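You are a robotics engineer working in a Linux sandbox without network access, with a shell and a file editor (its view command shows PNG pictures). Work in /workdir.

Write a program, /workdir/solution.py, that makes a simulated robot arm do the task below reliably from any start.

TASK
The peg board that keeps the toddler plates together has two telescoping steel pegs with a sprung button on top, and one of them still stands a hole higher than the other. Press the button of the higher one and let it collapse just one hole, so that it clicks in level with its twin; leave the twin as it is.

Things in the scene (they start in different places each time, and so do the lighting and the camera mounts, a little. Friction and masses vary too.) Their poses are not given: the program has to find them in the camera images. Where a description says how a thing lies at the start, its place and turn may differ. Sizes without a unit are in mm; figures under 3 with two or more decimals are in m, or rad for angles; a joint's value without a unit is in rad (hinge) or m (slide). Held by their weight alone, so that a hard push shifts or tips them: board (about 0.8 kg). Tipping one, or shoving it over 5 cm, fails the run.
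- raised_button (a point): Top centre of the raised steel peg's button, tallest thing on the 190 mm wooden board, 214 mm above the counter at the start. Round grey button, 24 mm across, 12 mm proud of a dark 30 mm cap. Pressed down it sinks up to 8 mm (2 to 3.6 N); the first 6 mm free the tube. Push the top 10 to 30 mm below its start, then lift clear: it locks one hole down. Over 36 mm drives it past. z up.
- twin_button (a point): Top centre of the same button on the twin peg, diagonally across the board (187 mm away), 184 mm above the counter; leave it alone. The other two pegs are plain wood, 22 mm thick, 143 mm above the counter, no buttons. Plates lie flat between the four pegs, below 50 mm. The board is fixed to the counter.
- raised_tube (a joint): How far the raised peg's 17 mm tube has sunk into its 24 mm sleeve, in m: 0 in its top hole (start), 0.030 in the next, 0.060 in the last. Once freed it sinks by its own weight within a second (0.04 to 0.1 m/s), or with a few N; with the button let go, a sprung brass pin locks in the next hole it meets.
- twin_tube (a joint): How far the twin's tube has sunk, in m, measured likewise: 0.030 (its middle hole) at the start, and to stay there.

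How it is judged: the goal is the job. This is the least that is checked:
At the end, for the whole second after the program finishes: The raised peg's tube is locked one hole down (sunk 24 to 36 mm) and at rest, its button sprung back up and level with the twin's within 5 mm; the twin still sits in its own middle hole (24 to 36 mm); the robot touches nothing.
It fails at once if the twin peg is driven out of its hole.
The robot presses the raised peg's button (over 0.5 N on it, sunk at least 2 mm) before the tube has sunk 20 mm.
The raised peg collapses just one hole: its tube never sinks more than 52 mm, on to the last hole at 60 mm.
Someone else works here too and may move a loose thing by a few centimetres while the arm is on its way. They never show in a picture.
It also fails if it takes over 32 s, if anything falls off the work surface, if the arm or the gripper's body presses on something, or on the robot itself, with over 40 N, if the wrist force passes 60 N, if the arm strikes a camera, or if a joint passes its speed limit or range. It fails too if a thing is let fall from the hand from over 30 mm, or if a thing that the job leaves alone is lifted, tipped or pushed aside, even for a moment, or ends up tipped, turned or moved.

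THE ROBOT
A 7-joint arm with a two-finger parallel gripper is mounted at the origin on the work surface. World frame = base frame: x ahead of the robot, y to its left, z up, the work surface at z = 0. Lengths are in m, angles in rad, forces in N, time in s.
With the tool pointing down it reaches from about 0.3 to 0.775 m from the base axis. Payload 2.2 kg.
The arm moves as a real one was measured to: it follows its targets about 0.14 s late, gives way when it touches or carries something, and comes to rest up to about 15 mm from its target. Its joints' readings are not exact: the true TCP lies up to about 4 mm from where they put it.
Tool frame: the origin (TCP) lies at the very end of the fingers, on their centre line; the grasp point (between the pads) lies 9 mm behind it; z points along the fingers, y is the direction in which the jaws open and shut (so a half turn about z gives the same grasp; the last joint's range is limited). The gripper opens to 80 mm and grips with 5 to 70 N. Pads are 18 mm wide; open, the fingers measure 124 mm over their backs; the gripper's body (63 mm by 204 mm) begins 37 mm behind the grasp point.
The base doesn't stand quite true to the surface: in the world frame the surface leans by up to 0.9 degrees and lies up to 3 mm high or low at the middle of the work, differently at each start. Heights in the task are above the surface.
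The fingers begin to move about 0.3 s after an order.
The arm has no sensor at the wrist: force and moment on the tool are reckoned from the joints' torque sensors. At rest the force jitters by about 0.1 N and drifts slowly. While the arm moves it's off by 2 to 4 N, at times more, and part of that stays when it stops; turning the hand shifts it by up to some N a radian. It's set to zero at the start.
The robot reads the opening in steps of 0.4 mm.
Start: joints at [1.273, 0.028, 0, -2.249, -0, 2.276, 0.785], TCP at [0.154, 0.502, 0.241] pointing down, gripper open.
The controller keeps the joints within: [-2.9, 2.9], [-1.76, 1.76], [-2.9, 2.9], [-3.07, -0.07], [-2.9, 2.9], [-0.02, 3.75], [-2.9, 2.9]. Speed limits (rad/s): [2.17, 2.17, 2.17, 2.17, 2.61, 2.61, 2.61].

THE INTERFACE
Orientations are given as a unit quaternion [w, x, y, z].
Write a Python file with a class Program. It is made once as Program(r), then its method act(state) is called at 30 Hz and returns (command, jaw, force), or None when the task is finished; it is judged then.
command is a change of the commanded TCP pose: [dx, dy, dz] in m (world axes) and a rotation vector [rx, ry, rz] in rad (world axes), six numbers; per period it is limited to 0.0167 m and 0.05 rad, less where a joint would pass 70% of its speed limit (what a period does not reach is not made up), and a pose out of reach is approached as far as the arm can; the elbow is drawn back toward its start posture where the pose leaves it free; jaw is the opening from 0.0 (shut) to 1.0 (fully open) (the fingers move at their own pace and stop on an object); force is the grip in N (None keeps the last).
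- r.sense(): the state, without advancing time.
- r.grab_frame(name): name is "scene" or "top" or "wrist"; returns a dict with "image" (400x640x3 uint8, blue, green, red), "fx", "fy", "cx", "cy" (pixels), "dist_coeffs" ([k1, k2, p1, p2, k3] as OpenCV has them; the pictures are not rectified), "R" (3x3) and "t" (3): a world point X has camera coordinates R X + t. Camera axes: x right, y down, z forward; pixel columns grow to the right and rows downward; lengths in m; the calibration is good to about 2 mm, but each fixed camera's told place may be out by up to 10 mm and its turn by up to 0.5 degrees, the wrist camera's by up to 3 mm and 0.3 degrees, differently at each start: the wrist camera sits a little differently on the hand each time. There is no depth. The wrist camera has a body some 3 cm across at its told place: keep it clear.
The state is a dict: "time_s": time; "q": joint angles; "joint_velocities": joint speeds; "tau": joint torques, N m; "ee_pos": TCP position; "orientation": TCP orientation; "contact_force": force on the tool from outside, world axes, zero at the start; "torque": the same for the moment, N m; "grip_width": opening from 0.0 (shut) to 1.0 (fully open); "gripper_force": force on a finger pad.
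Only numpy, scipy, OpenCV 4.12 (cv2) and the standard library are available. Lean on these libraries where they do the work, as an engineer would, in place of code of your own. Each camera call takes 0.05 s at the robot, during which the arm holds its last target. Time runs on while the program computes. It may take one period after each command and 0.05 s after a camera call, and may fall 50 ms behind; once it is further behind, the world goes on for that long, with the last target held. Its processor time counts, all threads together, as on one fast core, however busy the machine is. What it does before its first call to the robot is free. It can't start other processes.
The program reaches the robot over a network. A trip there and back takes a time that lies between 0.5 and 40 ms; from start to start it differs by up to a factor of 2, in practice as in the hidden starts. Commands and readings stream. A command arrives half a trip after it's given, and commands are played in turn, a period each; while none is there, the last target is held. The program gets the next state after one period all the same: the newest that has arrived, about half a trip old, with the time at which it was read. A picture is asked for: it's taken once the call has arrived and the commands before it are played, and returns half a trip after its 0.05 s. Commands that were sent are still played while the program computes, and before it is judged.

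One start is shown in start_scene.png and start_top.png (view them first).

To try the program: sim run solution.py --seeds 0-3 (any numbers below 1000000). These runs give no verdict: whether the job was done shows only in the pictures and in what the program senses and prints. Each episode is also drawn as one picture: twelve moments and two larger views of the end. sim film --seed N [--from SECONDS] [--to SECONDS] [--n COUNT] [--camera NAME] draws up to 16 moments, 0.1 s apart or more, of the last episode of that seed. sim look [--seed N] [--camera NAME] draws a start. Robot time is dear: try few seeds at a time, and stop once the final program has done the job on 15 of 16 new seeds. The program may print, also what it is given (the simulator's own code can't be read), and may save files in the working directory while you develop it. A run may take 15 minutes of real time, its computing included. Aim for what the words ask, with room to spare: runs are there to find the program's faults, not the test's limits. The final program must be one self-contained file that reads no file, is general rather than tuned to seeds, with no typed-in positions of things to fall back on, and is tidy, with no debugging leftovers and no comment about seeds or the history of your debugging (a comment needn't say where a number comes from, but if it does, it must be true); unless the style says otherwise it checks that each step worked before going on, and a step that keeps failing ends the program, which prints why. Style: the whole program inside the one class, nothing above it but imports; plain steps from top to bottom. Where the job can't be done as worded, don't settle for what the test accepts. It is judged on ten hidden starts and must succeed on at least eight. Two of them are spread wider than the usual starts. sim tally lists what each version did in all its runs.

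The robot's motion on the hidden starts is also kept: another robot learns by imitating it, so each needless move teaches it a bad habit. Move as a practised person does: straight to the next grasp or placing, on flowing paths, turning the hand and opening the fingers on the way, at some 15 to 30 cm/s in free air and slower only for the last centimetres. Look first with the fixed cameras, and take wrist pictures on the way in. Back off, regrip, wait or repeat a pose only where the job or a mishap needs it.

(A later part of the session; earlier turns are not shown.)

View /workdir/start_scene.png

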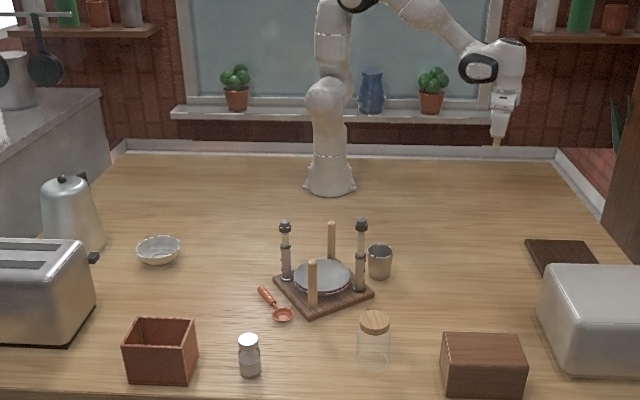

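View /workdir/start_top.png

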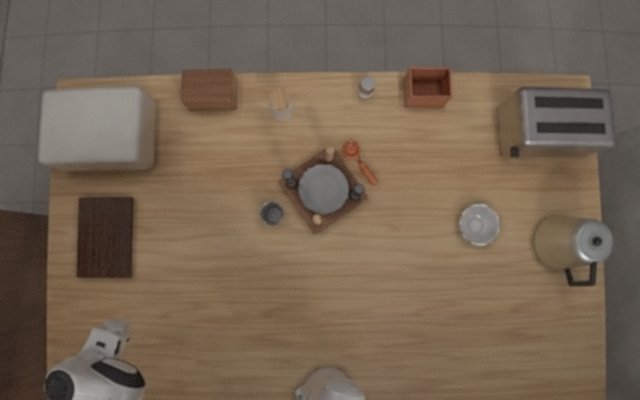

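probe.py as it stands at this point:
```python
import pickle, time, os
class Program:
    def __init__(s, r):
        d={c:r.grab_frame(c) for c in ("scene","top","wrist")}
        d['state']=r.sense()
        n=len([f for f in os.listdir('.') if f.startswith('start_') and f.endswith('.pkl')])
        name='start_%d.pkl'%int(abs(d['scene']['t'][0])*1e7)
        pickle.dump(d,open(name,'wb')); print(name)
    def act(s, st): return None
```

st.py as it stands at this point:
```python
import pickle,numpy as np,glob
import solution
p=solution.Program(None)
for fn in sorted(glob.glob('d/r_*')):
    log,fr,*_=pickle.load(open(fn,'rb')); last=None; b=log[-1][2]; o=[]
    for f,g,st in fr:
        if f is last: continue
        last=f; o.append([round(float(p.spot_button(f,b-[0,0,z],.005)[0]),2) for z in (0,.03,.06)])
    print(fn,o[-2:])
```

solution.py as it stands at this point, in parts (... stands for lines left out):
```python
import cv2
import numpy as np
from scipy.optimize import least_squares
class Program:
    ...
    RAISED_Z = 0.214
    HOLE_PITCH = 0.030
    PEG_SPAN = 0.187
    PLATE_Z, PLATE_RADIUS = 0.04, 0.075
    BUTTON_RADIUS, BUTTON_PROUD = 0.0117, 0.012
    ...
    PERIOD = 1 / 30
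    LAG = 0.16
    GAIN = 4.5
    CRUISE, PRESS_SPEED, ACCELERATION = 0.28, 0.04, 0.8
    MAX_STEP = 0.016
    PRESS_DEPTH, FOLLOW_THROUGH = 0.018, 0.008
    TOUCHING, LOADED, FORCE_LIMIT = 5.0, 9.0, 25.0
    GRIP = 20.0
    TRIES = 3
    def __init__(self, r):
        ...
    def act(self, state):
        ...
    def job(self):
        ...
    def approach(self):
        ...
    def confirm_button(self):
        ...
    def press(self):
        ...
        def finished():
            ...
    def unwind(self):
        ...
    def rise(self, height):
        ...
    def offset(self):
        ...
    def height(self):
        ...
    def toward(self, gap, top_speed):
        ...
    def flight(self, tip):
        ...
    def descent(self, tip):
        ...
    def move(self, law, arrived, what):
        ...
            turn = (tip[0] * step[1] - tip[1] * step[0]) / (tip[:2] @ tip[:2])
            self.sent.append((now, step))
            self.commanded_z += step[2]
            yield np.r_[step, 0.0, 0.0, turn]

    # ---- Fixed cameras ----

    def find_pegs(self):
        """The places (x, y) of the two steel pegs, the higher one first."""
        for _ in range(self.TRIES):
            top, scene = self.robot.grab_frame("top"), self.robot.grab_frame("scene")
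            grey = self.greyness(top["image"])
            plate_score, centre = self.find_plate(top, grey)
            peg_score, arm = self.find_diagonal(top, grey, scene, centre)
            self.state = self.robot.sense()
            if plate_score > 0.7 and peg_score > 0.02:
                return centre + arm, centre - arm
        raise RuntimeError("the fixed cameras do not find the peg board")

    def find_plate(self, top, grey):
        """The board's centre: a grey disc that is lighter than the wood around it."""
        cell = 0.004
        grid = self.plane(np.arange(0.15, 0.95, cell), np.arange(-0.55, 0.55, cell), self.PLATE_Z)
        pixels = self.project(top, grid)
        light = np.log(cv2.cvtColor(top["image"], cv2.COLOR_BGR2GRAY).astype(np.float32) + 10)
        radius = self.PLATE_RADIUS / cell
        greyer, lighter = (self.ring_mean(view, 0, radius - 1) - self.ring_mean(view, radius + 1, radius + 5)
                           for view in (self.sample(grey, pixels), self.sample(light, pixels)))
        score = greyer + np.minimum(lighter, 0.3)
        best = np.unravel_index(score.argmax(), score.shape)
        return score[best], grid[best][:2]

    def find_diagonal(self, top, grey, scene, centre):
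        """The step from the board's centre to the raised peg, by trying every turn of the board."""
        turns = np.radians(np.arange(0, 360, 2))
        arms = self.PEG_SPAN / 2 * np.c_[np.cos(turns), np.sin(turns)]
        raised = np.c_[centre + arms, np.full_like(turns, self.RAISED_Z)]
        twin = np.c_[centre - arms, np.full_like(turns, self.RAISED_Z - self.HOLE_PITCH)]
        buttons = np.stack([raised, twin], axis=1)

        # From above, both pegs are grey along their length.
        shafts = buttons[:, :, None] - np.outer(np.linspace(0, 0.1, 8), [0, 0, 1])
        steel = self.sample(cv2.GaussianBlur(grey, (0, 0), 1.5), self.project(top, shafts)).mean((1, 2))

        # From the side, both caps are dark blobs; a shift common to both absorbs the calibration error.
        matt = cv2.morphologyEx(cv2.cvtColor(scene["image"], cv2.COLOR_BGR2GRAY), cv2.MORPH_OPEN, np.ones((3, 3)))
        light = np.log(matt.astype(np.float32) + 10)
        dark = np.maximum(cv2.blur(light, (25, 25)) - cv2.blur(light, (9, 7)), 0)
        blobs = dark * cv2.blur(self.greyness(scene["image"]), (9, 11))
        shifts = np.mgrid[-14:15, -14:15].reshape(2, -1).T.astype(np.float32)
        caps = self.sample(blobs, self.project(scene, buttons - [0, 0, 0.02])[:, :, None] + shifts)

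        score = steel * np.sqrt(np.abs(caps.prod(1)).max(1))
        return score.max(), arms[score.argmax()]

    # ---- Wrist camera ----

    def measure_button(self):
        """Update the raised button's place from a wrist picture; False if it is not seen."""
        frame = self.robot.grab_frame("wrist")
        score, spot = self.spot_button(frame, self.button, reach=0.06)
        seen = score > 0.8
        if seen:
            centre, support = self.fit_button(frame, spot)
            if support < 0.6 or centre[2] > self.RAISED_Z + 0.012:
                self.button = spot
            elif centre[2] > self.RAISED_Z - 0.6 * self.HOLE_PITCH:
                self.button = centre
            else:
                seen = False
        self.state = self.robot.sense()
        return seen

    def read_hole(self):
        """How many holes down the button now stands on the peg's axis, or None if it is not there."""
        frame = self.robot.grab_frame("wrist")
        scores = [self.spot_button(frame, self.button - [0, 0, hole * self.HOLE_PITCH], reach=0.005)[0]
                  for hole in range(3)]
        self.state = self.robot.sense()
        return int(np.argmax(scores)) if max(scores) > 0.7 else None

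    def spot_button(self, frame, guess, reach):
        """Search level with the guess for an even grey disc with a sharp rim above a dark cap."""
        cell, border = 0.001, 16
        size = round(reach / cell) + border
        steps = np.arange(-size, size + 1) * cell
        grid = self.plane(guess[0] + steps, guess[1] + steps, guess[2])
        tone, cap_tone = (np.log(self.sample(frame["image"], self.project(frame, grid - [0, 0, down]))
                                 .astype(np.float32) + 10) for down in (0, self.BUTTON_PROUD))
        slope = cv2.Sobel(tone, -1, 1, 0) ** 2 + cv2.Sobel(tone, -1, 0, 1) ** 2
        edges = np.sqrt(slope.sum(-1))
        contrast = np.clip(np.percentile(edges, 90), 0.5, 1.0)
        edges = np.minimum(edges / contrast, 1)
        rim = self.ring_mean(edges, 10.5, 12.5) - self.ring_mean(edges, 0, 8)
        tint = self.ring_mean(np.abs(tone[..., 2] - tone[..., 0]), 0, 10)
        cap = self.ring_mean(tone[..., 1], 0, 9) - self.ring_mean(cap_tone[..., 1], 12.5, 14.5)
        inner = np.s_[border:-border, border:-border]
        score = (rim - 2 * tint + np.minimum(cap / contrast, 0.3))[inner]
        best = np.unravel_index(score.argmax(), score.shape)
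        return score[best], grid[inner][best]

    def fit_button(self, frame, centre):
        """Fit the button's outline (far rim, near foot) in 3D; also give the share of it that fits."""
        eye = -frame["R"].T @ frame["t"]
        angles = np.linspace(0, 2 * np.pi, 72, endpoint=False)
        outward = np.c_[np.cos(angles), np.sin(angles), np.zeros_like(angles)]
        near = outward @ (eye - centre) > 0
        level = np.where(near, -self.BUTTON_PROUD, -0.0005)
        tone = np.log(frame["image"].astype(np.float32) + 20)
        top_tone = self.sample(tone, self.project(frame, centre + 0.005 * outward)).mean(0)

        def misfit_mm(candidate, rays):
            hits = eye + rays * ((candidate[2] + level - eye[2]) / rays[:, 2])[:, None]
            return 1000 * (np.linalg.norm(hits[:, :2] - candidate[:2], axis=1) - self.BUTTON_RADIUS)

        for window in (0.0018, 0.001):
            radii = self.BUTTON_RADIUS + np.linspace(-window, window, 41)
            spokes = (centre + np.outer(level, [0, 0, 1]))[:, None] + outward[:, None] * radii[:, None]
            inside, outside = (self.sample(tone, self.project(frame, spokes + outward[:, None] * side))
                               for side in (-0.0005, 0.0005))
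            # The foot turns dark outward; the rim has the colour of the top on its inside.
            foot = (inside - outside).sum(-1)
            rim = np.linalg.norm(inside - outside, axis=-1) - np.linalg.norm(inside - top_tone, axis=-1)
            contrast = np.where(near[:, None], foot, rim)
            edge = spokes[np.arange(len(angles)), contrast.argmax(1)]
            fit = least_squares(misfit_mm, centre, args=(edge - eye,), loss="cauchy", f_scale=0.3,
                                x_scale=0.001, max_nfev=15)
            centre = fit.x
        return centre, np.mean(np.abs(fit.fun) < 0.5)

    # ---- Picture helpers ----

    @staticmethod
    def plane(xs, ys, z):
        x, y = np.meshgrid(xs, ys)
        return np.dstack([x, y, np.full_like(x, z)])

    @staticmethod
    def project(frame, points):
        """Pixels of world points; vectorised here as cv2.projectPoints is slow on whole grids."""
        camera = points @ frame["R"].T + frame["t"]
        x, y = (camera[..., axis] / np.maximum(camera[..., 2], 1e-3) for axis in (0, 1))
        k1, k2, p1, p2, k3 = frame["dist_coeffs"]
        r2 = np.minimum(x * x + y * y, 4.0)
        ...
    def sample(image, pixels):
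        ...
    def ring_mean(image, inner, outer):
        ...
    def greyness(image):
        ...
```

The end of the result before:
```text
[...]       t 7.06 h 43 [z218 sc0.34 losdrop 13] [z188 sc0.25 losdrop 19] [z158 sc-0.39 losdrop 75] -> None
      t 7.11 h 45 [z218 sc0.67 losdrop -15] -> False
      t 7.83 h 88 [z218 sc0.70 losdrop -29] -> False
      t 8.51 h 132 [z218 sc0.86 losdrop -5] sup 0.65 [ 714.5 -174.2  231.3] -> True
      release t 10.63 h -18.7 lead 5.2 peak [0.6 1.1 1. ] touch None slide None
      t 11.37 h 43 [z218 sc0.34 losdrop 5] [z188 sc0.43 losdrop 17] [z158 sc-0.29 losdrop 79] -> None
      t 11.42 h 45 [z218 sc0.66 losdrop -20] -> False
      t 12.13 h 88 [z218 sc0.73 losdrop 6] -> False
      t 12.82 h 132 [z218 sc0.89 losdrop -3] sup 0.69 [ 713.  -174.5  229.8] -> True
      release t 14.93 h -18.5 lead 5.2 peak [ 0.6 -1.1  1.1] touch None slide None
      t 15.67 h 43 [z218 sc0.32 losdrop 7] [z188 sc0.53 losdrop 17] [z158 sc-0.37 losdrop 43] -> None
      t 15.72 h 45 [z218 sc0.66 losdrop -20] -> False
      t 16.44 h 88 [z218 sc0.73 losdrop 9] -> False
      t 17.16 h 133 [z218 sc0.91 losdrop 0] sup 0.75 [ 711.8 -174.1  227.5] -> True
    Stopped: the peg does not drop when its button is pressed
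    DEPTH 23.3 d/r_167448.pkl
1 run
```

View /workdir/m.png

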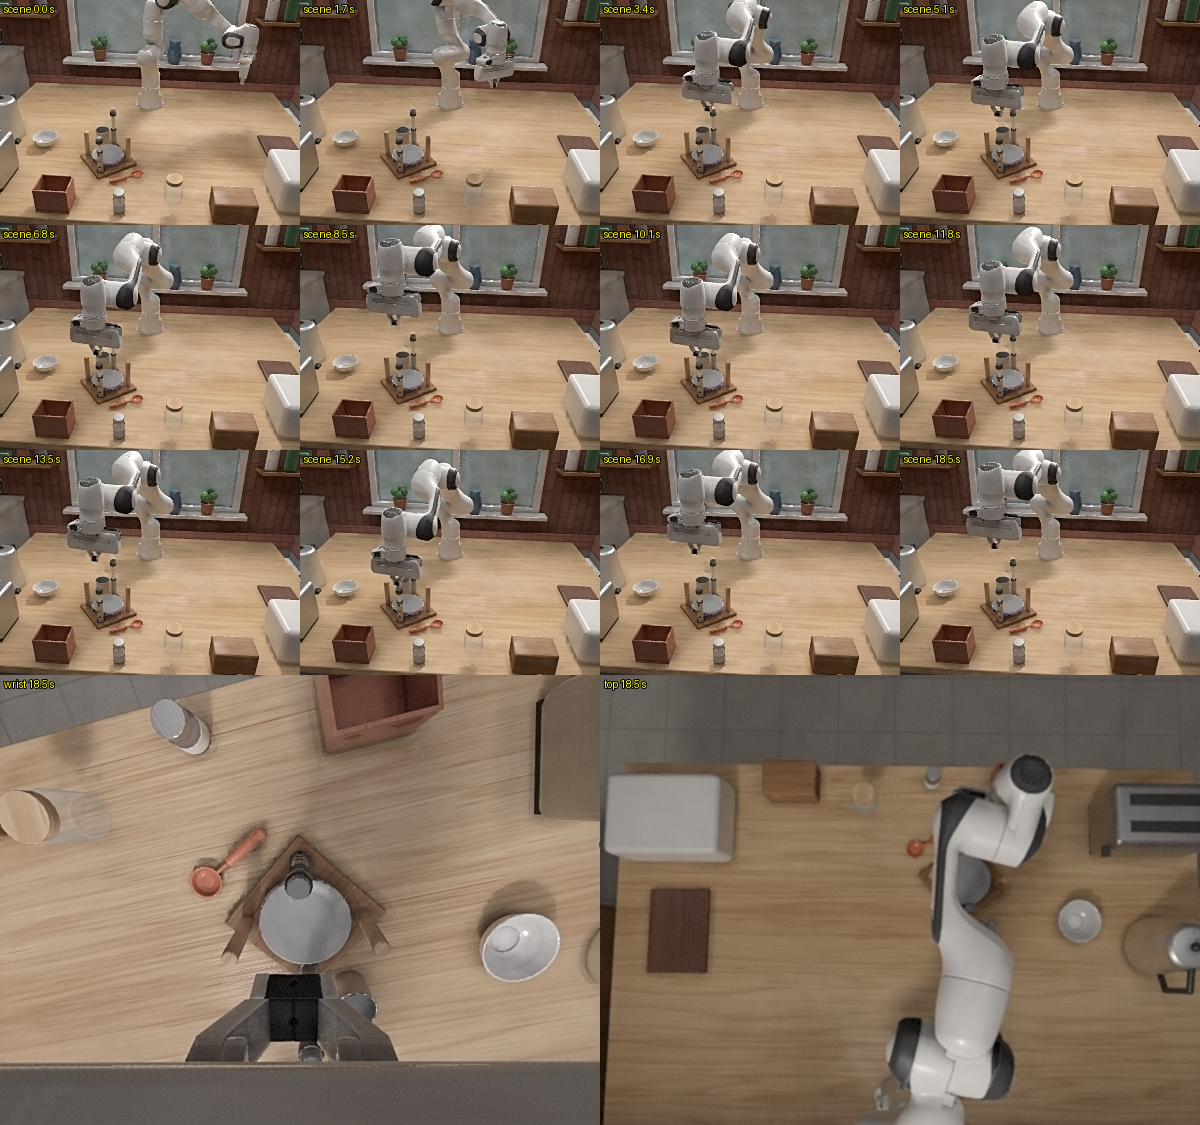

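```bash
cd /workdir; sim run probe.py --seeds 300-315 >/dev/null; mv start_*.pkl d/; cp solution.py old.py; python3 - <<'E'
s=open('solution.py').read()
def rep(a,b,new):
    global s
    i=s.index(a); j=s.index(b,i); s=s[:i]+new+s[j:]
rep("    def find_pegs","        # From the side",'''    def find_pegs(self):
        """The places (x, y) of the two steel pegs, the higher one first."""
        for _ in range(self.TRIES):
            top, scene = self.robot.grab_frame("top"), self.robot.grab_frame("scene")
            for frame in (top, scene):
                frame["grey"] = self.greyness(frame["image"])
            plate_score, centre = self.find_plate(top, around=(0.55, 0.0), reach=0.5)
            # Each camera gets its own centre, which absorbs its calibration error.
            _, scene_centre = self.find_plate(scene, around=centre, reach=0.07)
            peg_score, arm = self.find_diagonal(top, centre, scene, scene_centre)
            self.state = self.robot.sense()
            if plate_score > 0.7 and peg_score > 0.02:
                return centre + arm, centre - arm
        raise RuntimeError("the fixed cameras do not find the peg board")

    def find_plate(self, frame, around, reach):
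        """The board's centre: a grey disc that is lighter than the wood around it."""
        cell, border = 0.004, 24
        grid = self.patch(np.r_[around, self.PLATE_Z], cell, round(reach / cell) + border)
        pixels = self.project(frame, grid)
        light = np.log(cv2.cvtColor(frame["image"], cv2.COLOR_BGR2GRAY).astype(np.float32) + 10)
        radius = self.PLATE_RADIUS / cell
        greyer, lighter = (self.ring_mean(view, 0, radius - 1) - self.ring_mean(view, radius + 1, radius + 5)
                           for view in (self.sample(frame["grey"], pixels), self.sample(light, pixels)))
        score, centre = self.peak(greyer + np.minimum(lighter, 0.3), grid, border)
        return score, centre[:2]

    def find_diagonal(self, top, top_centre, scene, scene_centre):
        """The step from the board's centre to the raised peg, by trying every turn of the board."""
        turns = np.radians(np.arange(0, 360, 2))
        arms = self.PEG_SPAN / 2 * np.c_[np.cos(turns), np.sin(turns)]
        raised = np.c_[arms, np.full_like(turns, self.RAISED_Z)]
        twin = np.c_[-arms, np.full_like(turns, self.RAISED_Z - self.HOLE_PITCH)]
        buttons = np.stack([raised, twin], axis=1)

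        # From above, both pegs are grey along their length.
        shafts = buttons[:, :, None] + np.r_[top_centre, 0] - np.outer(np.linspace(0, 0.1, 8), [0, 0, 1])
        steel = self.sample(cv2.GaussianBlur(top["grey"], (0, 0), 1.5), self.project(top, shafts)).mean((1, 2))

''')
s=s.replace("both caps are dark blobs; a shift common to both absorbs the calibration error.","both caps are dark blobs at their own heights, give or take a small common shift.")
s=s.replace('cv2.blur(self.greyness(scene["image"]), (9, 11))','cv2.blur(scene["grey"], (9, 11))')
s=s.replace("np.mgrid[-14:15, -14:15]","np.mgrid[-4:5, -4:5]").replace("buttons - [0, 0, 0.02])","buttons + np.r_[scene_centre, -0.02])")
rep("        size = round(reach / cell) + border\n","        tone, cap_tone","        grid = self.patch(guess, cell, round(reach / cell) + border)\n")
rep("        inner = np.s_","    def fit_button","        return self.peak(rim - 2 * tint + np.minimum(cap / contrast, 0.3), grid, border)\n\n")
rep("    def plane(","    @staticmethod\n    def project",'''    def patch(centre, cell, size):
        """A level square grid of world points, reaching size cells to each side of its centre."""
        x, y = np.mgrid[-size:size + 1, -size:size + 1] * cell
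        return centre + np.dstack([x, y, np.zeros_like(x)])

    @staticmethod
    def peak(score, grid, border):
        """The best score inside the border, and its world point."""
        inner = np.s_[border:-border, border:-border]
        best = np.unravel_index(score[inner].argmax(), score[inner].shape)
        return score[inner][best], grid[inner][best]

''')
rep("    def measure_button","    def read_hole",'''    def measure_button(self):
        """Update the raised button's place from a wrist picture; False if no raised button is seen."""
        frame = self.robot.grab_frame("wrist")
        score, spot = self.spot_button(frame, np.r_[self.button[:2], self.RAISED_Z], reach=0.06)

        # The twin would match better one hole lower on the same line of sight.
        sight = spot + frame["R"].T @ frame["t"]
        lower_score, _ = self.spot_button(frame, spot - sight * self.HOLE_PITCH / sight[2], reach=0.01)
        seen = score > max(0.8, lower_score)
        if seen:
            centre, support = self.fit_button(frame, spot)
            trusted = support > 0.6 and abs(centre[2] - self.RAISED_Z) < 0.012
            self.button = centre if trusted else spot
        self.state = self.robot.sense()
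        return seen

''')
open('solution.py','w').write(s)
E
cat > st.py <<'E'
import pickle,numpy as np,glob,cv2,time
src=open('solution.py').read().replace("        return score.max(), arms[score.argmax()]","        b=score.argmax(); self.dbg=(score[b],np.roll(score,-b)[45:135].max(),*shifts[caps[b].prod(0).argmax()],*(scene_centre-top_centre)*1e3); self.sc=scene_centre\n        return score.max(), arms[score.argmax()]")
ns={};exec(src,ns);P=ns['Program']
import old
np.set_printoptions(suppress=True)
class R:
    def grab_frame(s,n): return s.d[n]
    def sense(s): return {}
o=[]
for fn in sorted(glob.glob('d/s*')+glob.glob('d/r_*')):
    d=pickle.load(open(fn,'rb'))
    if isinstance(d,tuple): d={'top':d[2],'scene':d[3]}
    r=R();r.d=d;p=P(r);t=time.process_time();a,b=p.find_pegs();t=time.process_time()-t
    print(fn,a.round(3),np.round(p.dbg,2),round(np.linalg.norm(old.Program(r).find_pegs()[0]-a),3),round(t,3))
    if 'start' in fn or '167448' in fn:
        im=cv2.resize(d['scene']['image'],None,fx=2,fy=2); q=p.project(d['scene'],np.array([[*(p.sc+(a-b)/2),.214],[*(p.sc-(a-b)/2),.184],[*p.sc,.11],[*p.sc,.04]]))*2+.5
        for k,c in ((0,(0,0,255)),(1,(0,255,0)),(3,(255,0,0))): cv2.circle(im,tuple(q[k].astype(int)),3,c,-1)
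        o.append(cv2.getRectSubPix(im,(280,280),tuple(map(float,q[2]))))
o+=[o[0]*0]*(18-len(o)); cv2.imwrite('m.png',np.vstack([np.hstack(o[i:i+6]) for i in (0,6,12)]))
p=P(None)
for fn in sorted(glob.glob('d/r_*')):
    log,fr,*_=pickle.load(open(fn,'rb')); last=None; out=[]
    for f,g,st in fr:
        if f is last: continue
        last=f; s0,spot=p.spot_button(f,np.r_[g[:2],.214],.06); sight=spot+f['R'].T@f['t']; s1=p.spot_button(f,spot-sight*.03/sight[2],.01)[0]
        out.append('%.2f/%.2f%s'%(s0,s1,'*' if s0>max(.8,s1) else ' '))
    print(fn,*out)
E
python3 st.py
```

View /workdir/m.png

```text
d/r_102553.pkl [ 0.472 -0.134] [  0.17   0.01  -1.    -1.   -24.     0.  ] 0.005 0.09
d/r_107485.pkl [ 0.705 -0.016] [  0.21   0.01   2.    -2.   -16.     0.  ] 0.002 0.084
d/r_167448.pkl [ 0.505 -0.143] [ 0.16  0.02  0.   -1.   16.   16.  ] 0.187 0.057
d/r_188800.pkl [ 0.729 -0.044] [  0.2   0.   -1.   -1.  -16.   -8. ] 0.002 0.065
d/r_196625.pkl [ 0.43  -0.081] [  0.12   0.     0.     1.   -12.    -4.  ] 0.002 0.088
d/r_210517.pkl [ 0.486 -0.13 ] [ 0.21  0.    0.   -1.   12.    0.  ] 0.002 0.082
d/r_238461.pkl [ 0.648 -0.076] [ 0.08  0.01  0.   -2.   -4.   -8.  ] 0.002 0.082
d/r_283118.pkl [0.462 0.027] [  0.24   0.     2.     0.    24.   -16.  ] 0.002 0.091
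d/r_37446.pkl [0.577 0.201] [  0.12   0.01  -2.    -1.   -44.   -12.  ] 0.002 0.095
d/r_376710.pkl [0.581 0.106] [  0.18   0.    -1.    -1.   -12.    -4.  ] 0.002 0.082
d/r_377570.pkl [0.359 0.33 ] [ 0.09  0.    0.    0.   28.    0.  ] 0.002 0.09
d/r_44287.pkl [ 0.615 -0.179] [ 0.21  0.01 -1.    0.   -8.    8.  ] 0.004 0.082
d/r_70464.pkl [ 0.473 -0.114] [  0.15   0.     0.    -1.    12.   -20.  ] 0.002 0.087
d/r_70846.pkl [0.665 0.011] [ 0.27  0.01  1.   -1.    0.    0.  ] 0.002 0.093
d/r_88440.pkl [ 0.547 -0.125] [ 0.21  0.02 -2.   -2.    4.   24.  ] 0.005 0.094
d/s0.pkl [ 0.472 -0.134] [  0.17   0.01  -1.    -1.   -24.     0.  ] 0.005 0.081
d/s1.pkl [0.462 0.027] [  0.24   0.     2.     0.    24.   -16.  ] 0.002 0.083
d/s10.pkl [ 0.639 -0.113] [ 0.15  0.01 -2.    0.    4.    8.  ] 0.002 0.086
d/s11.pkl [ 0.559 -0.14 ] [  0.21   0.01  -1.    -1.     8.   -12.  ] 0.005 0.102
d/s2.pkl [ 0.615 -0.179] [ 0.22  0.01 -1.    0.   -8.    8.  ] 0.004 0.107
d/s3.pkl [ 0.604 -0.082] [ 0.19  0.   -3.    0.    8.   16.  ] 0.002 0.107
d/s4.pkl [ 0.56 -0.15] [  0.15   0.    -1.    -2.   -24.    -4.  ] 0.002 0.102
d/s5.pkl [0.581 0.106] [  0.18   0.    -1.    -1.   -12.    -4.  ] 0.002 0.078
d/s6.pkl [ 0.648 -0.076] [ 0.08  0.01  0.   -2.   -4.   -8.  ] 0.002 0.077
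d/s7.pkl [ 0.705 -0.016] [  0.21   0.01   2.    -2.   -16.     0.  ] 0.002 0.08
d/s8.pkl [0.359 0.33 ] [ 0.09  0.    0.    0.   28.    0.  ] 0.002 0.087
d/s9.pkl [ 0.43  -0.081] [  0.12   0.     0.     1.   -12.    -4.  ] 0.002 0.087
d/start_100887.pkl [ 0.625 -0.137] [ 0.15  0.    2.   -2.    4.   -4.  ] 0.002 0.084
d/start_164936.pkl [ 0.485 -0.155] [ 0.15  0.   -3.    0.   -8.   12.  ] 0.002 0.09
d/start_192400.pkl [0.41  0.296] [ 0.15  0.   -1.   -1.   12.   12.  ] 0.002 0.088
d/start_204831.pkl [0.526 0.248] [  0.16   0.     4.     0.   -24.   -28.  ] 0.002 0.082
d/start_210551.pkl [0.442 0.191] [  0.07   0.     1.    -2.   -16.     0.  ] 0.002 0.091
d/start_231528.pkl [ 0.655 -0.005] [ 0.22  0.    0.    0.   16.    0.  ] 0.002 0.123
d/start_256868.pkl [ 0.698 -0.067] [  0.26   0.     2.    -1.   -12.   -12.  ] 0.005 0.12
d/start_26867.pkl [0.667 0.06 ] [ 0.19  0.   -2.   -1.   -8.   -4.  ] 0.005 0.121
d/start_286574.pkl [ 0.413 -0.122] [  0.15   0.01  -1.     1.     4.   -12.  ] 0.002 0.1
d/start_308716.pkl [ 0.457 -0.253] [ 0.12  0.02  0.    0.    4.   20.  ] 0.002 0.094
d/start_362113.pkl [0.527 0.221] [  0.15   0.     0.     0.    -8.   -24.  ] 0.002 0.095
d/start_36740.pkl [0.65  0.084] [ 0.18  0.03  1.   -2.   -4.   -8.  ] 0.002 0.102
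d/start_380395.pkl [0.534 0.052] [ 0.13  0.   -2.    0.    8.    4.  ] 0.002 0.088
d/start_58676.pkl [0.486 0.088] [  0.12   0.     0.    -1.    -4.   -12.  ] 0.002 0.086
d/start_76129.pkl [ 0.416 -0.046] [  0.26   0.01  -2.    -2.   -12.    20.  ] 0.002 0.083
d/start_9928.pkl [0.532 0.161] [ 0.13  0.01  1.   -1.    0.    8.  ] 0.002 0.085
d/r_102553.pkl 1.07/0.76* 1.06/0.73* 0.60/1.08 
d/r_107485.pkl 1.11/0.77* 1.09/0.75* 0.57/0.62 
d/r_167448.pkl 0.95/1.12  0.69/0.71  0.81/1.07  0.68/0.69  0.67/0.70  0.70/0.69  0.87/1.14  0.68/0.68  0.68/0.68  0.75/1.09  0.94/1.10  0.68/0.68  0.67/0.70  0.73/1.10  0.94/1.11 
d/r_188800.pkl 0.93/1.14  0.47/0.47  0.60/1.07  0.76/1.10  1.19/0.98* 1.00/0.93* 0.74/0.73 
d/r_196625.pkl 1.06/0.75* 0.59/0.44  0.90/0.74* 0.54/0.45 
d/r_210517.pkl 1.10/0.72* 1.03/0.73* 0.49/0.50 
d/r_238461.pkl 1.10/0.76* 0.94/0.83* 0.64/0.67 
d/r_283118.pkl 1.10/0.69* 1.11/0.68* 1.12/0.76* 0.48/1.09 
d/r_37446.pkl 1.04/0.71* 0.90/0.60* 0.72/0.70 
d/r_376710.pkl 0.61/1.11  0.58/1.15  0.96/0.74* 1.13/0.81* 0.68/0.55 
d/r_377570.pkl 1.14/0.74* 1.01/0.72* 0.57/0.57 
d/r_44287.pkl 1.12/0.85* 0.96/0.80* 0.68/0.94 
d/r_70464.pkl 1.04/0.76* 0.87/0.65* 0.39/0.39 
d/r_70846.pkl 1.04/0.78* 1.04/0.79* 0.61/0.59 
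d/r_88440.pkl 0.83/0.75* 0.95/0.75* 0.48/0.47
```

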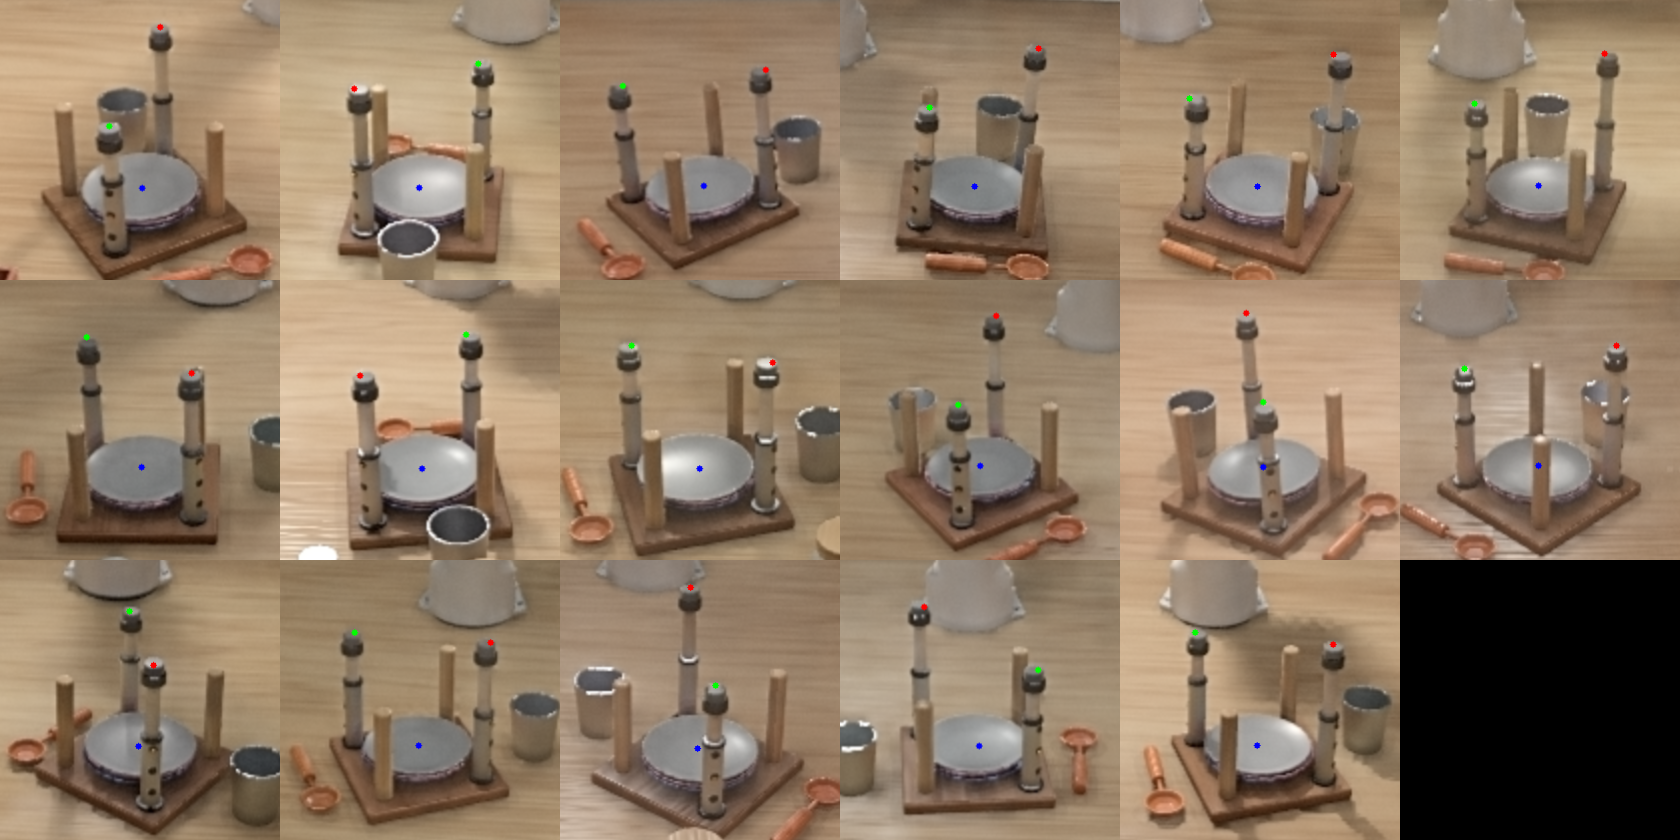

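```bash
cd /workdir; sed -i 's/np.mgrid\[-4:5, -4:5\]/np.mgrid[-6:7, -4:5]/; s/max(0.8, lower_score)/max(0.8, lower_score - 0.05)/' solution.py; python3 st.py | awk '/\[/{gsub(/[][]/," "); r=$4/($5+0.005); if(r<5||$10>0.01)print}'; sim run solution.py --seeds 215,400-407 | grep -v -E "printed|drawn"
```

```text
d/r_167448.pkl   0.505 -0.143    0.16  0.02  0.   -1.   16.   16.    0.187 0.09
d/r_238461.pkl   0.648 -0.076    0.08  0.02  0.   -2.   -4.   -8.    0.002 0.126
d/s6.pkl   0.648 -0.076    0.08  0.02  0.   -2.   -4.   -8.    0.002 0.122
d/start_308716.pkl   0.457 -0.253    0.12  0.02  0.    0.    4.   20.    0.002 0.121
d/start_36740.pkl  0.65  0.084    0.18  0.04  1.   -2.   -4.   -8.    0.002 0.128
seed 215: ran (6.72 s)
  peaks (forces smoothed over 0.04 s; joint_speed as a share of its limit): {'wrist_N': 13.63, 'joint_speed': 0.28}
    Done: the peg stands one hole down.
seed 400: ran (6.82 s)
  peaks (forces smoothed over 0.04 s; joint_speed as a share of its limit): {'wrist_N': 14.92, 'joint_speed': 0.31}
    Done: the peg stands one hole down.
seed 401: ran (6.32 s)
  peaks (forces smoothed over 0.04 s; joint_speed as a share of its limit): {'wrist_N': 14.08, 'joint_speed': 0.23}
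    Done: the peg stands one hole down.
seed 402: ran (5.89 s)
  peaks (forces smoothed over 0.04 s; joint_speed as a share of its limit): {'wrist_N': 15.42, 'joint_speed': 0.17}
    Done: the peg stands one hole down.
seed 403: ran (5.82 s)
  peaks (forces smoothed over 0.04 s; joint_speed as a share of its limit): {'wrist_N': 15.2, 'joint_speed': 0.18}
    Done: the peg stands one hole down.
seed 404: ran (6.19 s)
  peaks (forces smoothed over 0.04 s; joint_speed as a share of its limit): {'wrist_N': 12.84, 'joint_speed': 0.22}
    Done: the peg stands one hole down.
seed 405: ran (6.72 s)
  peaks (forces smoothed over 0.04 s; joint_speed as a share of its limit): {'wrist_N': 14.42, 'joint_speed': 0.29}
    Done: the peg stands one hole down.
seed 406: ran (6.75 s)
  peaks (forces smoothed over 0.04 s; joint_speed as a share of its limit): {'wrist_N': 14.56, 'joint_speed': 0.31}
    Done: the peg stands one hole down.
seed 407: ran (6.62 s)
  peaks (forces smoothed over 0.04 s; joint_speed as a share of its limit): {'wrist_N': 15.47, 'joint_speed': 0.26}
    Done: the peg stands one hole down.
9 run
```

```bash
cd /workdir; sim run solution.py --seeds 408-415 | grep -v -E "printed|drawn"; sim tally | tail -1
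for s in $(seq 400 415); do sim film --seed $s --from 0 --to 30 --n 2 --camera scene; done > films.txt; python3 - <<'E'
import cv2,numpy as np
o=[]
for l in open('films.txt'):
    im=cv2.imread(l.split()[-1]); a,b=im[:,:600],im[:,600:]
    g=cv2.blur((a.astype(np.float32)[...,2]-a[...,0]<14).astype(np.float32)*(a[...,1]>70),(41,17))[205:305,190:430]
    y,x=np.unravel_index(g.argmax(),g.shape); x+=190;y+=205
    o.append(cv2.resize(np.hstack([k[y-95:y+30,x-60:x+60] for k in (a,b)]),None,fx=2,fy=2,interpolation=cv2.INTER_CUBIC))
cv2.imwrite('m.png',np.vstack([np.hstack(o[i:i+4]) for i in range(0,16,4)]))
E
sed -n '180,300p' solution.py
```

View /workdir/m.png

```text
seed 408: ran (7.16 s)
  peaks (forces smoothed over 0.04 s; joint_speed as a share of its limit): {'wrist_N': 13.28, 'joint_speed': 0.34}
    Done: the peg stands one hole down.
seed 409: ran (6.35 s)
  peaks (forces smoothed over 0.04 s; joint_speed as a share of its limit): {'wrist_N': 12.72, 'joint_speed': 0.3}
    Done: the peg stands one hole down.
seed 410: ran (6.16 s)
  peaks (forces smoothed over 0.04 s; joint_speed as a share of its limit): {'wrist_N': 15.43, 'joint_speed': 0.23}
    Done: the peg stands one hole down.
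seed 411: ran (5.92 s)
  peaks (forces smoothed over 0.04 s; joint_speed as a share of its limit): {'wrist_N': 13.96, 'joint_speed': 0.18}
    Done: the peg stands one hole down.
seed 412: ran (6.86 s)
  peaks (forces smoothed over 0.04 s; joint_speed as a share of its limit): {'wrist_N': 14.64, 'joint_speed': 0.3}
    Done: the peg stands one hole down.
seed 413: ran (6.79 s)
  peaks (forces smoothed over 0.04 s; joint_speed as a share of its limit): {'wrist_N': 13.04, 'joint_speed': 0.31}
    Done: the peg stands one hole down.
seed 414: ran (6.59 s)
  peaks (forces smoothed over 0.04 s; joint_speed as a share of its limit): {'wrist_N': 14.38, 'joint_speed': 0.33}
    Done: the peg stands one hole down.
seed 415: ran (6.42 s)
  peaks (forces smoothed over 0.04 s; joint_speed as a share of its limit): {'wrist_N': 12.64, 'joint_speed': 0.37}
    Done: the peg stands one hole down.
8 run
version 16, solution.py as it stands: 17 runs, on seeds 215,400-415; peak wrist force 16 N, highest fall 0 mm, largest shift of a thing to be left alone 0 mm
            self.commanded_z += step[2]
            yield np.r_[step, 0.0, 0.0, turn]

    # ---- Fixed cameras ----

    def find_pegs(self):
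        """The places (x, y) of the two steel pegs, the higher one first."""
        for _ in range(self.TRIES):
            top, scene = self.robot.grab_frame("top"), self.robot.grab_frame("scene")
            for frame in (top, scene):
                frame["grey"] = self.greyness(frame["image"])
            plate_score, centre = self.find_plate(top, around=(0.55, 0.0), reach=0.5)
            # Each camera gets its own centre, which absorbs its calibration error.
            _, scene_centre = self.find_plate(scene, around=centre, reach=0.07)
            peg_score, arm = self.find_diagonal(top, centre, scene, scene_centre)
            self.state = self.robot.sense()
            if plate_score > 0.7 and peg_score > 0.02:
                return centre + arm, centre - arm
        raise RuntimeError("the fixed cameras do not find the peg board")

    def find_plate(self, frame, around, reach):
        """The board's centre: a grey disc that is lighter than the wood around it."""
        cell, border = 0.004, 24
        grid = self.patch(np.r_[around, self.PLATE_Z], cell, round(reach / cell) + border)
        pixels = self.project(frame, grid)
        light = np.log(cv2.cvtColor(frame["image"], cv2.COLOR_BGR2GRAY).astype(np.float32) + 10)
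        radius = self.PLATE_RADIUS / cell
        greyer, lighter = (self.ring_mean(view, 0, radius - 1) - self.ring_mean(view, radius + 1, radius + 5)
                           for view in (self.sample(frame["grey"], pixels), self.sample(light, pixels)))
        score, centre = self.peak(greyer + np.minimum(lighter, 0.3), grid, border)
        return score, centre[:2]

    def find_diagonal(self, top, top_centre, scene, scene_centre):
        """The step from the board's centre to the raised peg, by trying every turn of the board."""
        turns = np.radians(np.arange(0, 360, 2))
        arms = self.PEG_SPAN / 2 * np.c_[np.cos(turns), np.sin(turns)]
        raised = np.c_[arms, np.full_like(turns, self.RAISED_Z)]
        twin = np.c_[-arms, np.full_like(turns, self.RAISED_Z - self.HOLE_PITCH)]
        buttons = np.stack([raised, twin], axis=1)

        # From above, both pegs are grey along their length.
        shafts = buttons[:, :, None] + np.r_[top_centre, 0] - np.outer(np.linspace(0, 0.1, 8), [0, 0, 1])
        steel = self.sample(cv2.GaussianBlur(top["grey"], (0, 0), 1.5), self.project(top, shafts)).mean((1, 2))

        # From the side, both caps are dark blobs at their own heights, give or take a small common shift.
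        matt = cv2.morphologyEx(cv2.cvtColor(scene["image"], cv2.COLOR_BGR2GRAY), cv2.MORPH_OPEN, np.ones((3, 3)))
        light = np.log(matt.astype(np.float32) + 10)
        dark = np.maximum(cv2.blur(light, (25, 25)) - cv2.blur(light, (9, 7)), 0)
        blobs = dark * cv2.blur(scene["grey"], (9, 11))
        shifts = np.mgrid[-6:7, -4:5].reshape(2, -1).T.astype(np.float32)
        caps = self.sample(blobs, self.project(scene, buttons + np.r_[scene_centre, -0.02])[:, :, None] + shifts)

        score = steel * np.sqrt(np.abs(caps.prod(1)).max(1))
        return score.max(), arms[score.argmax()]

    # ---- Wrist camera ----

    def measure_button(self):
        """Update the raised button's place from a wrist picture; False if no raised button is seen."""
        frame = self.robot.grab_frame("wrist")
        score, spot = self.spot_button(frame, np.r_[self.button[:2], self.RAISED_Z], reach=0.06)

        # The twin would match better one hole lower on the same line of sight.
        sight = spot + frame["R"].T @ frame["t"]
        lower_score, _ = self.spot_button(frame, spot - sight * self.HOLE_PITCH / sight[2], reach=0.01)
        seen = score > max(0.8, lower_score - 0.05)
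        if seen:
            centre, support = self.fit_button(frame, spot)
            trusted = support > 0.6 and abs(centre[2] - self.RAISED_Z) < 0.012
            self.button = centre if trusted else spot
        self.state = self.robot.sense()
        return seen

    def read_hole(self):
        """How many holes down the button now stands on the peg's axis, or None if it is not there."""
        frame = self.robot.grab_frame("wrist")
        scores = [self.spot_button(frame, self.button - [0, 0, hole * self.HOLE_PITCH], reach=0.005)[0]
                  for hole in range(3)]
        self.state = self.robot.sense()
        return int(np.argmax(scores)) if max(scores) > 0.7 else None

    def spot_button(self, frame, guess, reach):
        """Search level with the guess for an even grey disc with a sharp rim above a dark cap."""
        cell, border = 0.001, 16
        grid = self.patch(guess, cell, round(reach / cell) + border)
        tone, cap_tone = (np.log(self.sample(frame["image"], self.project(frame, grid - [0, 0, down]))
                                 .astype(np.float32) + 10) for down in (0, self.BUTTON_PROUD))
        slope = cv2.Sobel(tone, -1, 1, 0) ** 2 + cv2.Sobel(tone, -1, 0, 1) ** 2
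        edges = np.sqrt(slope.sum(-1))
        contrast = np.clip(np.percentile(edges, 90), 0.5, 1.0)
        edges = np.minimum(edges / contrast, 1)
        rim = self.ring_mean(edges, 10.5, 12.5) - self.ring_mean(edges, 0, 8)
        tint = self.ring_mean(np.abs(tone[..., 2] - tone[..., 0]), 0, 10)
        cap = self.ring_mean(tone[..., 1], 0, 9) - self.ring_mean(cap_tone[..., 1], 12.5, 14.5)
        return self.peak(rim - 2 * tint + np.minimum(cap / contrast, 0.3), grid, border)

    def fit_button(self, frame, centre):
        """Fit the button's outline (far rim, near foot) in 3D; also give the share of it that fits."""
        eye = -frame["R"].T @ frame["t"]
        angles = np.linspace(0, 2 * np.pi, 72, endpoint=False)
        outward = np.c_[np.cos(angles), np.sin(angles), np.zeros_like(angles)]
        near = outward @ (eye - centre) > 0
        level = np.where(near, -self.BUTTON_PROUD, -0.0005)
        tone = np.log(frame["image"].astype(np.float32) + 20)
        top_tone = self.sample(tone, self.project(frame, centre + 0.005 * outward)).mean(0)

        def misfit_mm(candidate, rays):
            hits = eye + rays * ((candidate[2] + level - eye[2]) / rays[:, 2])[:, None]
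            return 1000 * (np.linalg.norm(hits[:, :2] - candidate[:2], axis=1) - self.BUTTON_RADIUS)

        for window in (0.0018, 0.001):
            radii = self.BUTTON_RADIUS + np.linspace(-window, window, 41)
            spokes = (centre + np.outer(level, [0, 0, 1]))[:, None] + outward[:, None] * radii[:, None]
            inside, outside = (self.sample(tone, self.project(frame, spokes + outward[:, None] * side))
                               for side in (-0.0005, 0.0005))
            # The foot turns dark outward; the rim has the colour of the top on its inside.
            foot = (inside - outside).sum(-1)
            rim = np.linalg.norm(inside - outside, axis=-1) - np.linalg.norm(inside - top_tone, axis=-1)
            contrast = np.where(near[:, None], foot, rim)
            edge = spokes[np.arange(len(angles)), contrast.argmax(1)]
            fit = least_squares(misfit_mm, centre, args=(edge - eye,), loss="cauchy", f_scale=0.3,
```

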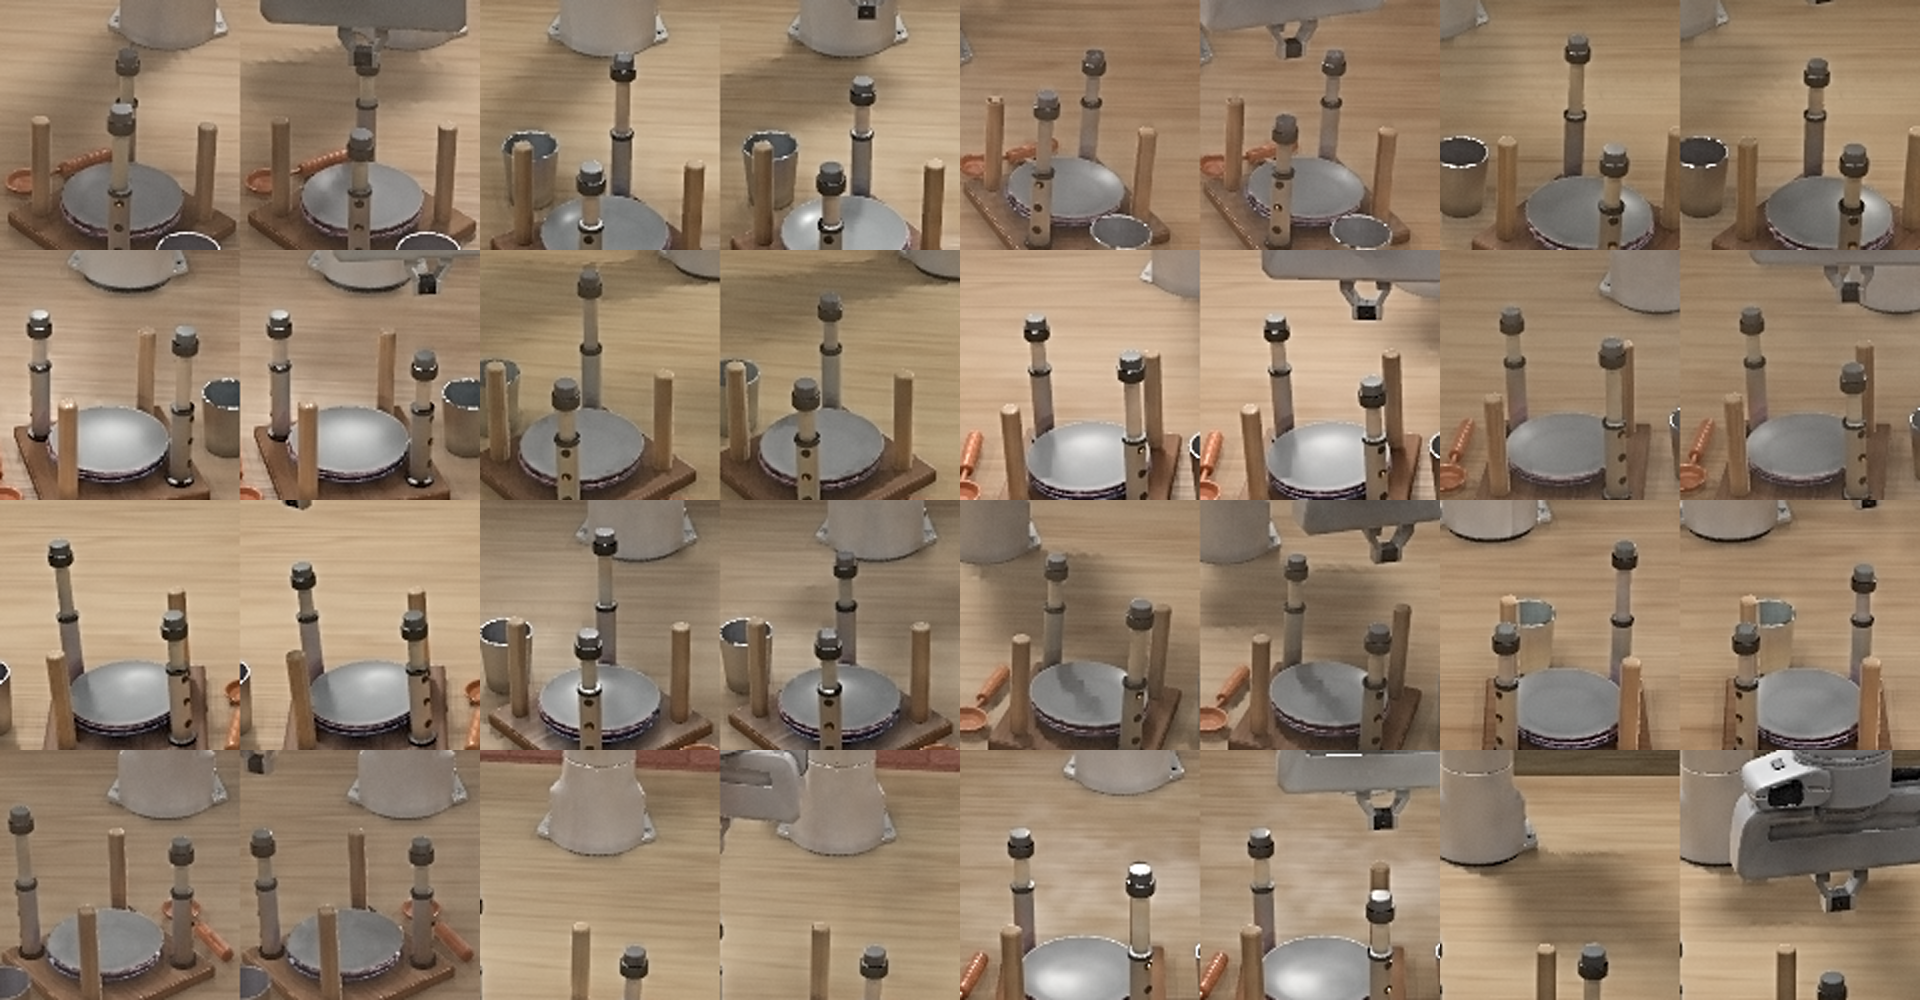

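```bash
cd /workdir; python3 - <<'E'
import cv2,numpy as np
L=[l.split()[-1] for l in open('films.txt')]
o=[]
for i in (13,15):
    im=cv2.imread(L[i]); o.append(cv2.resize(np.hstack([im[150:370,150:450],im[150:370,750:1050]]),None,fx=2.5,fy=2.5,interpolation=cv2.INTER_CUBIC))
cv2.imwrite('m.png',np.vstack(o))
E
mkdir -p scratch; mv dev.py old.py probe*.py x_*.py st.py vis.py wv.py show.py lg.py crop.py mkdev.sh films.txt d scratch/; ls
```

View /workdir/m.png

```text
m.png
pics
scratch
solution.py
start_scene.png
start_top.png
```

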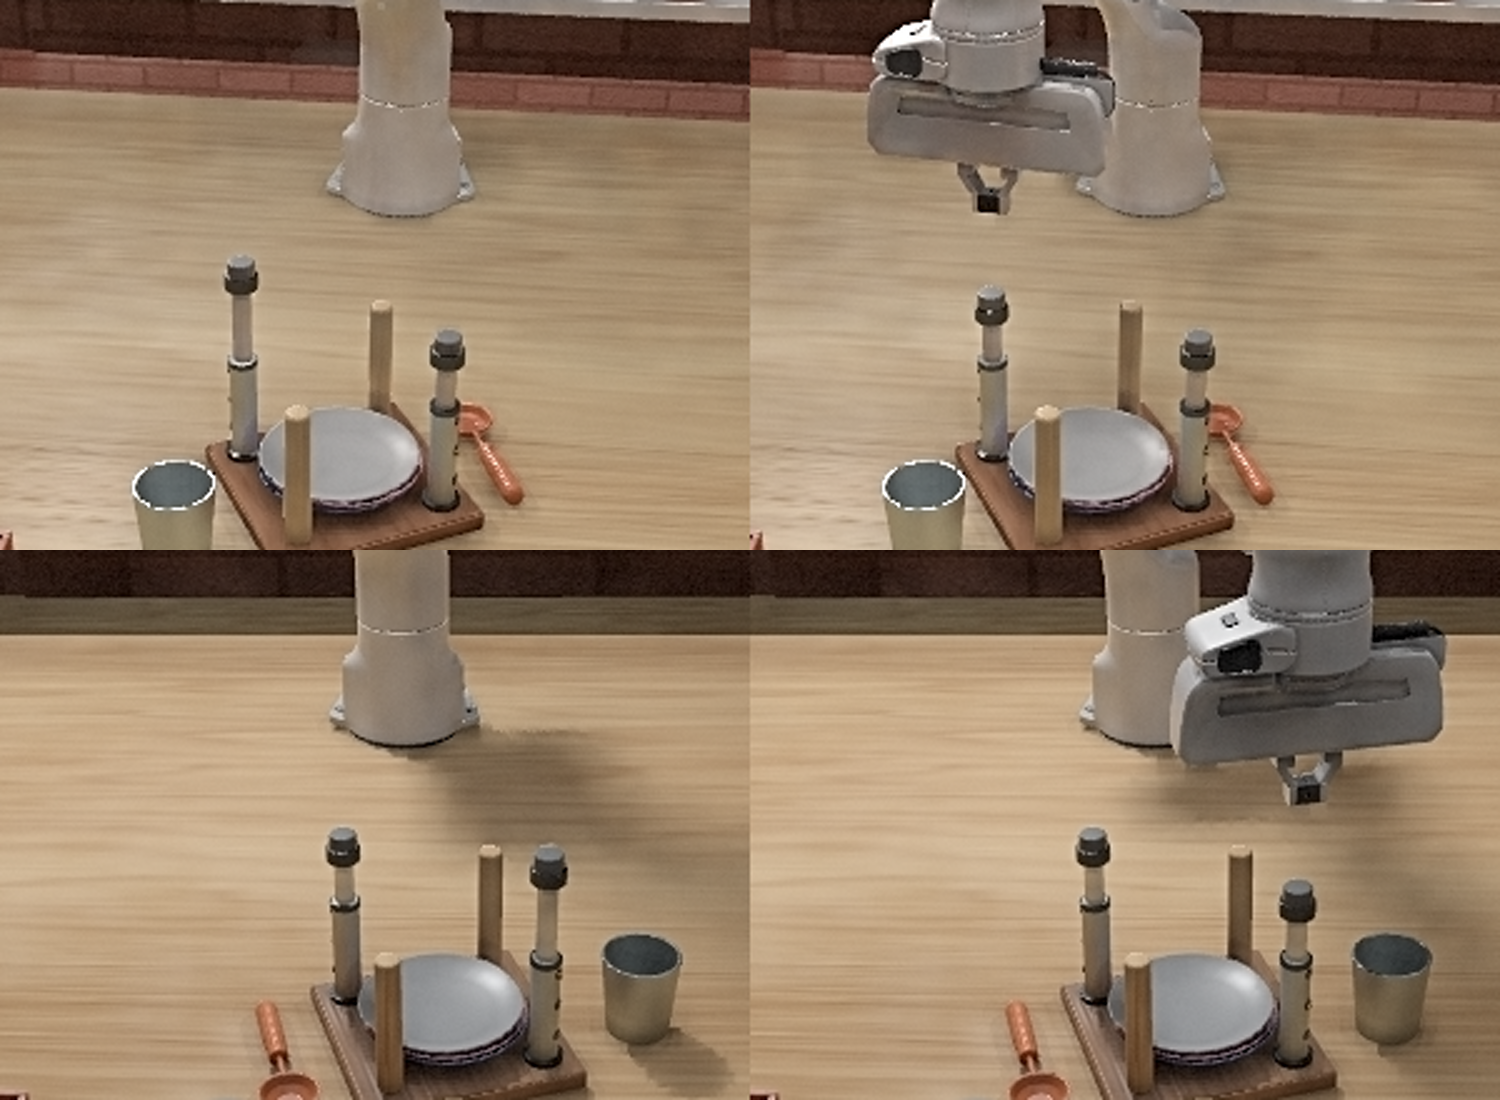

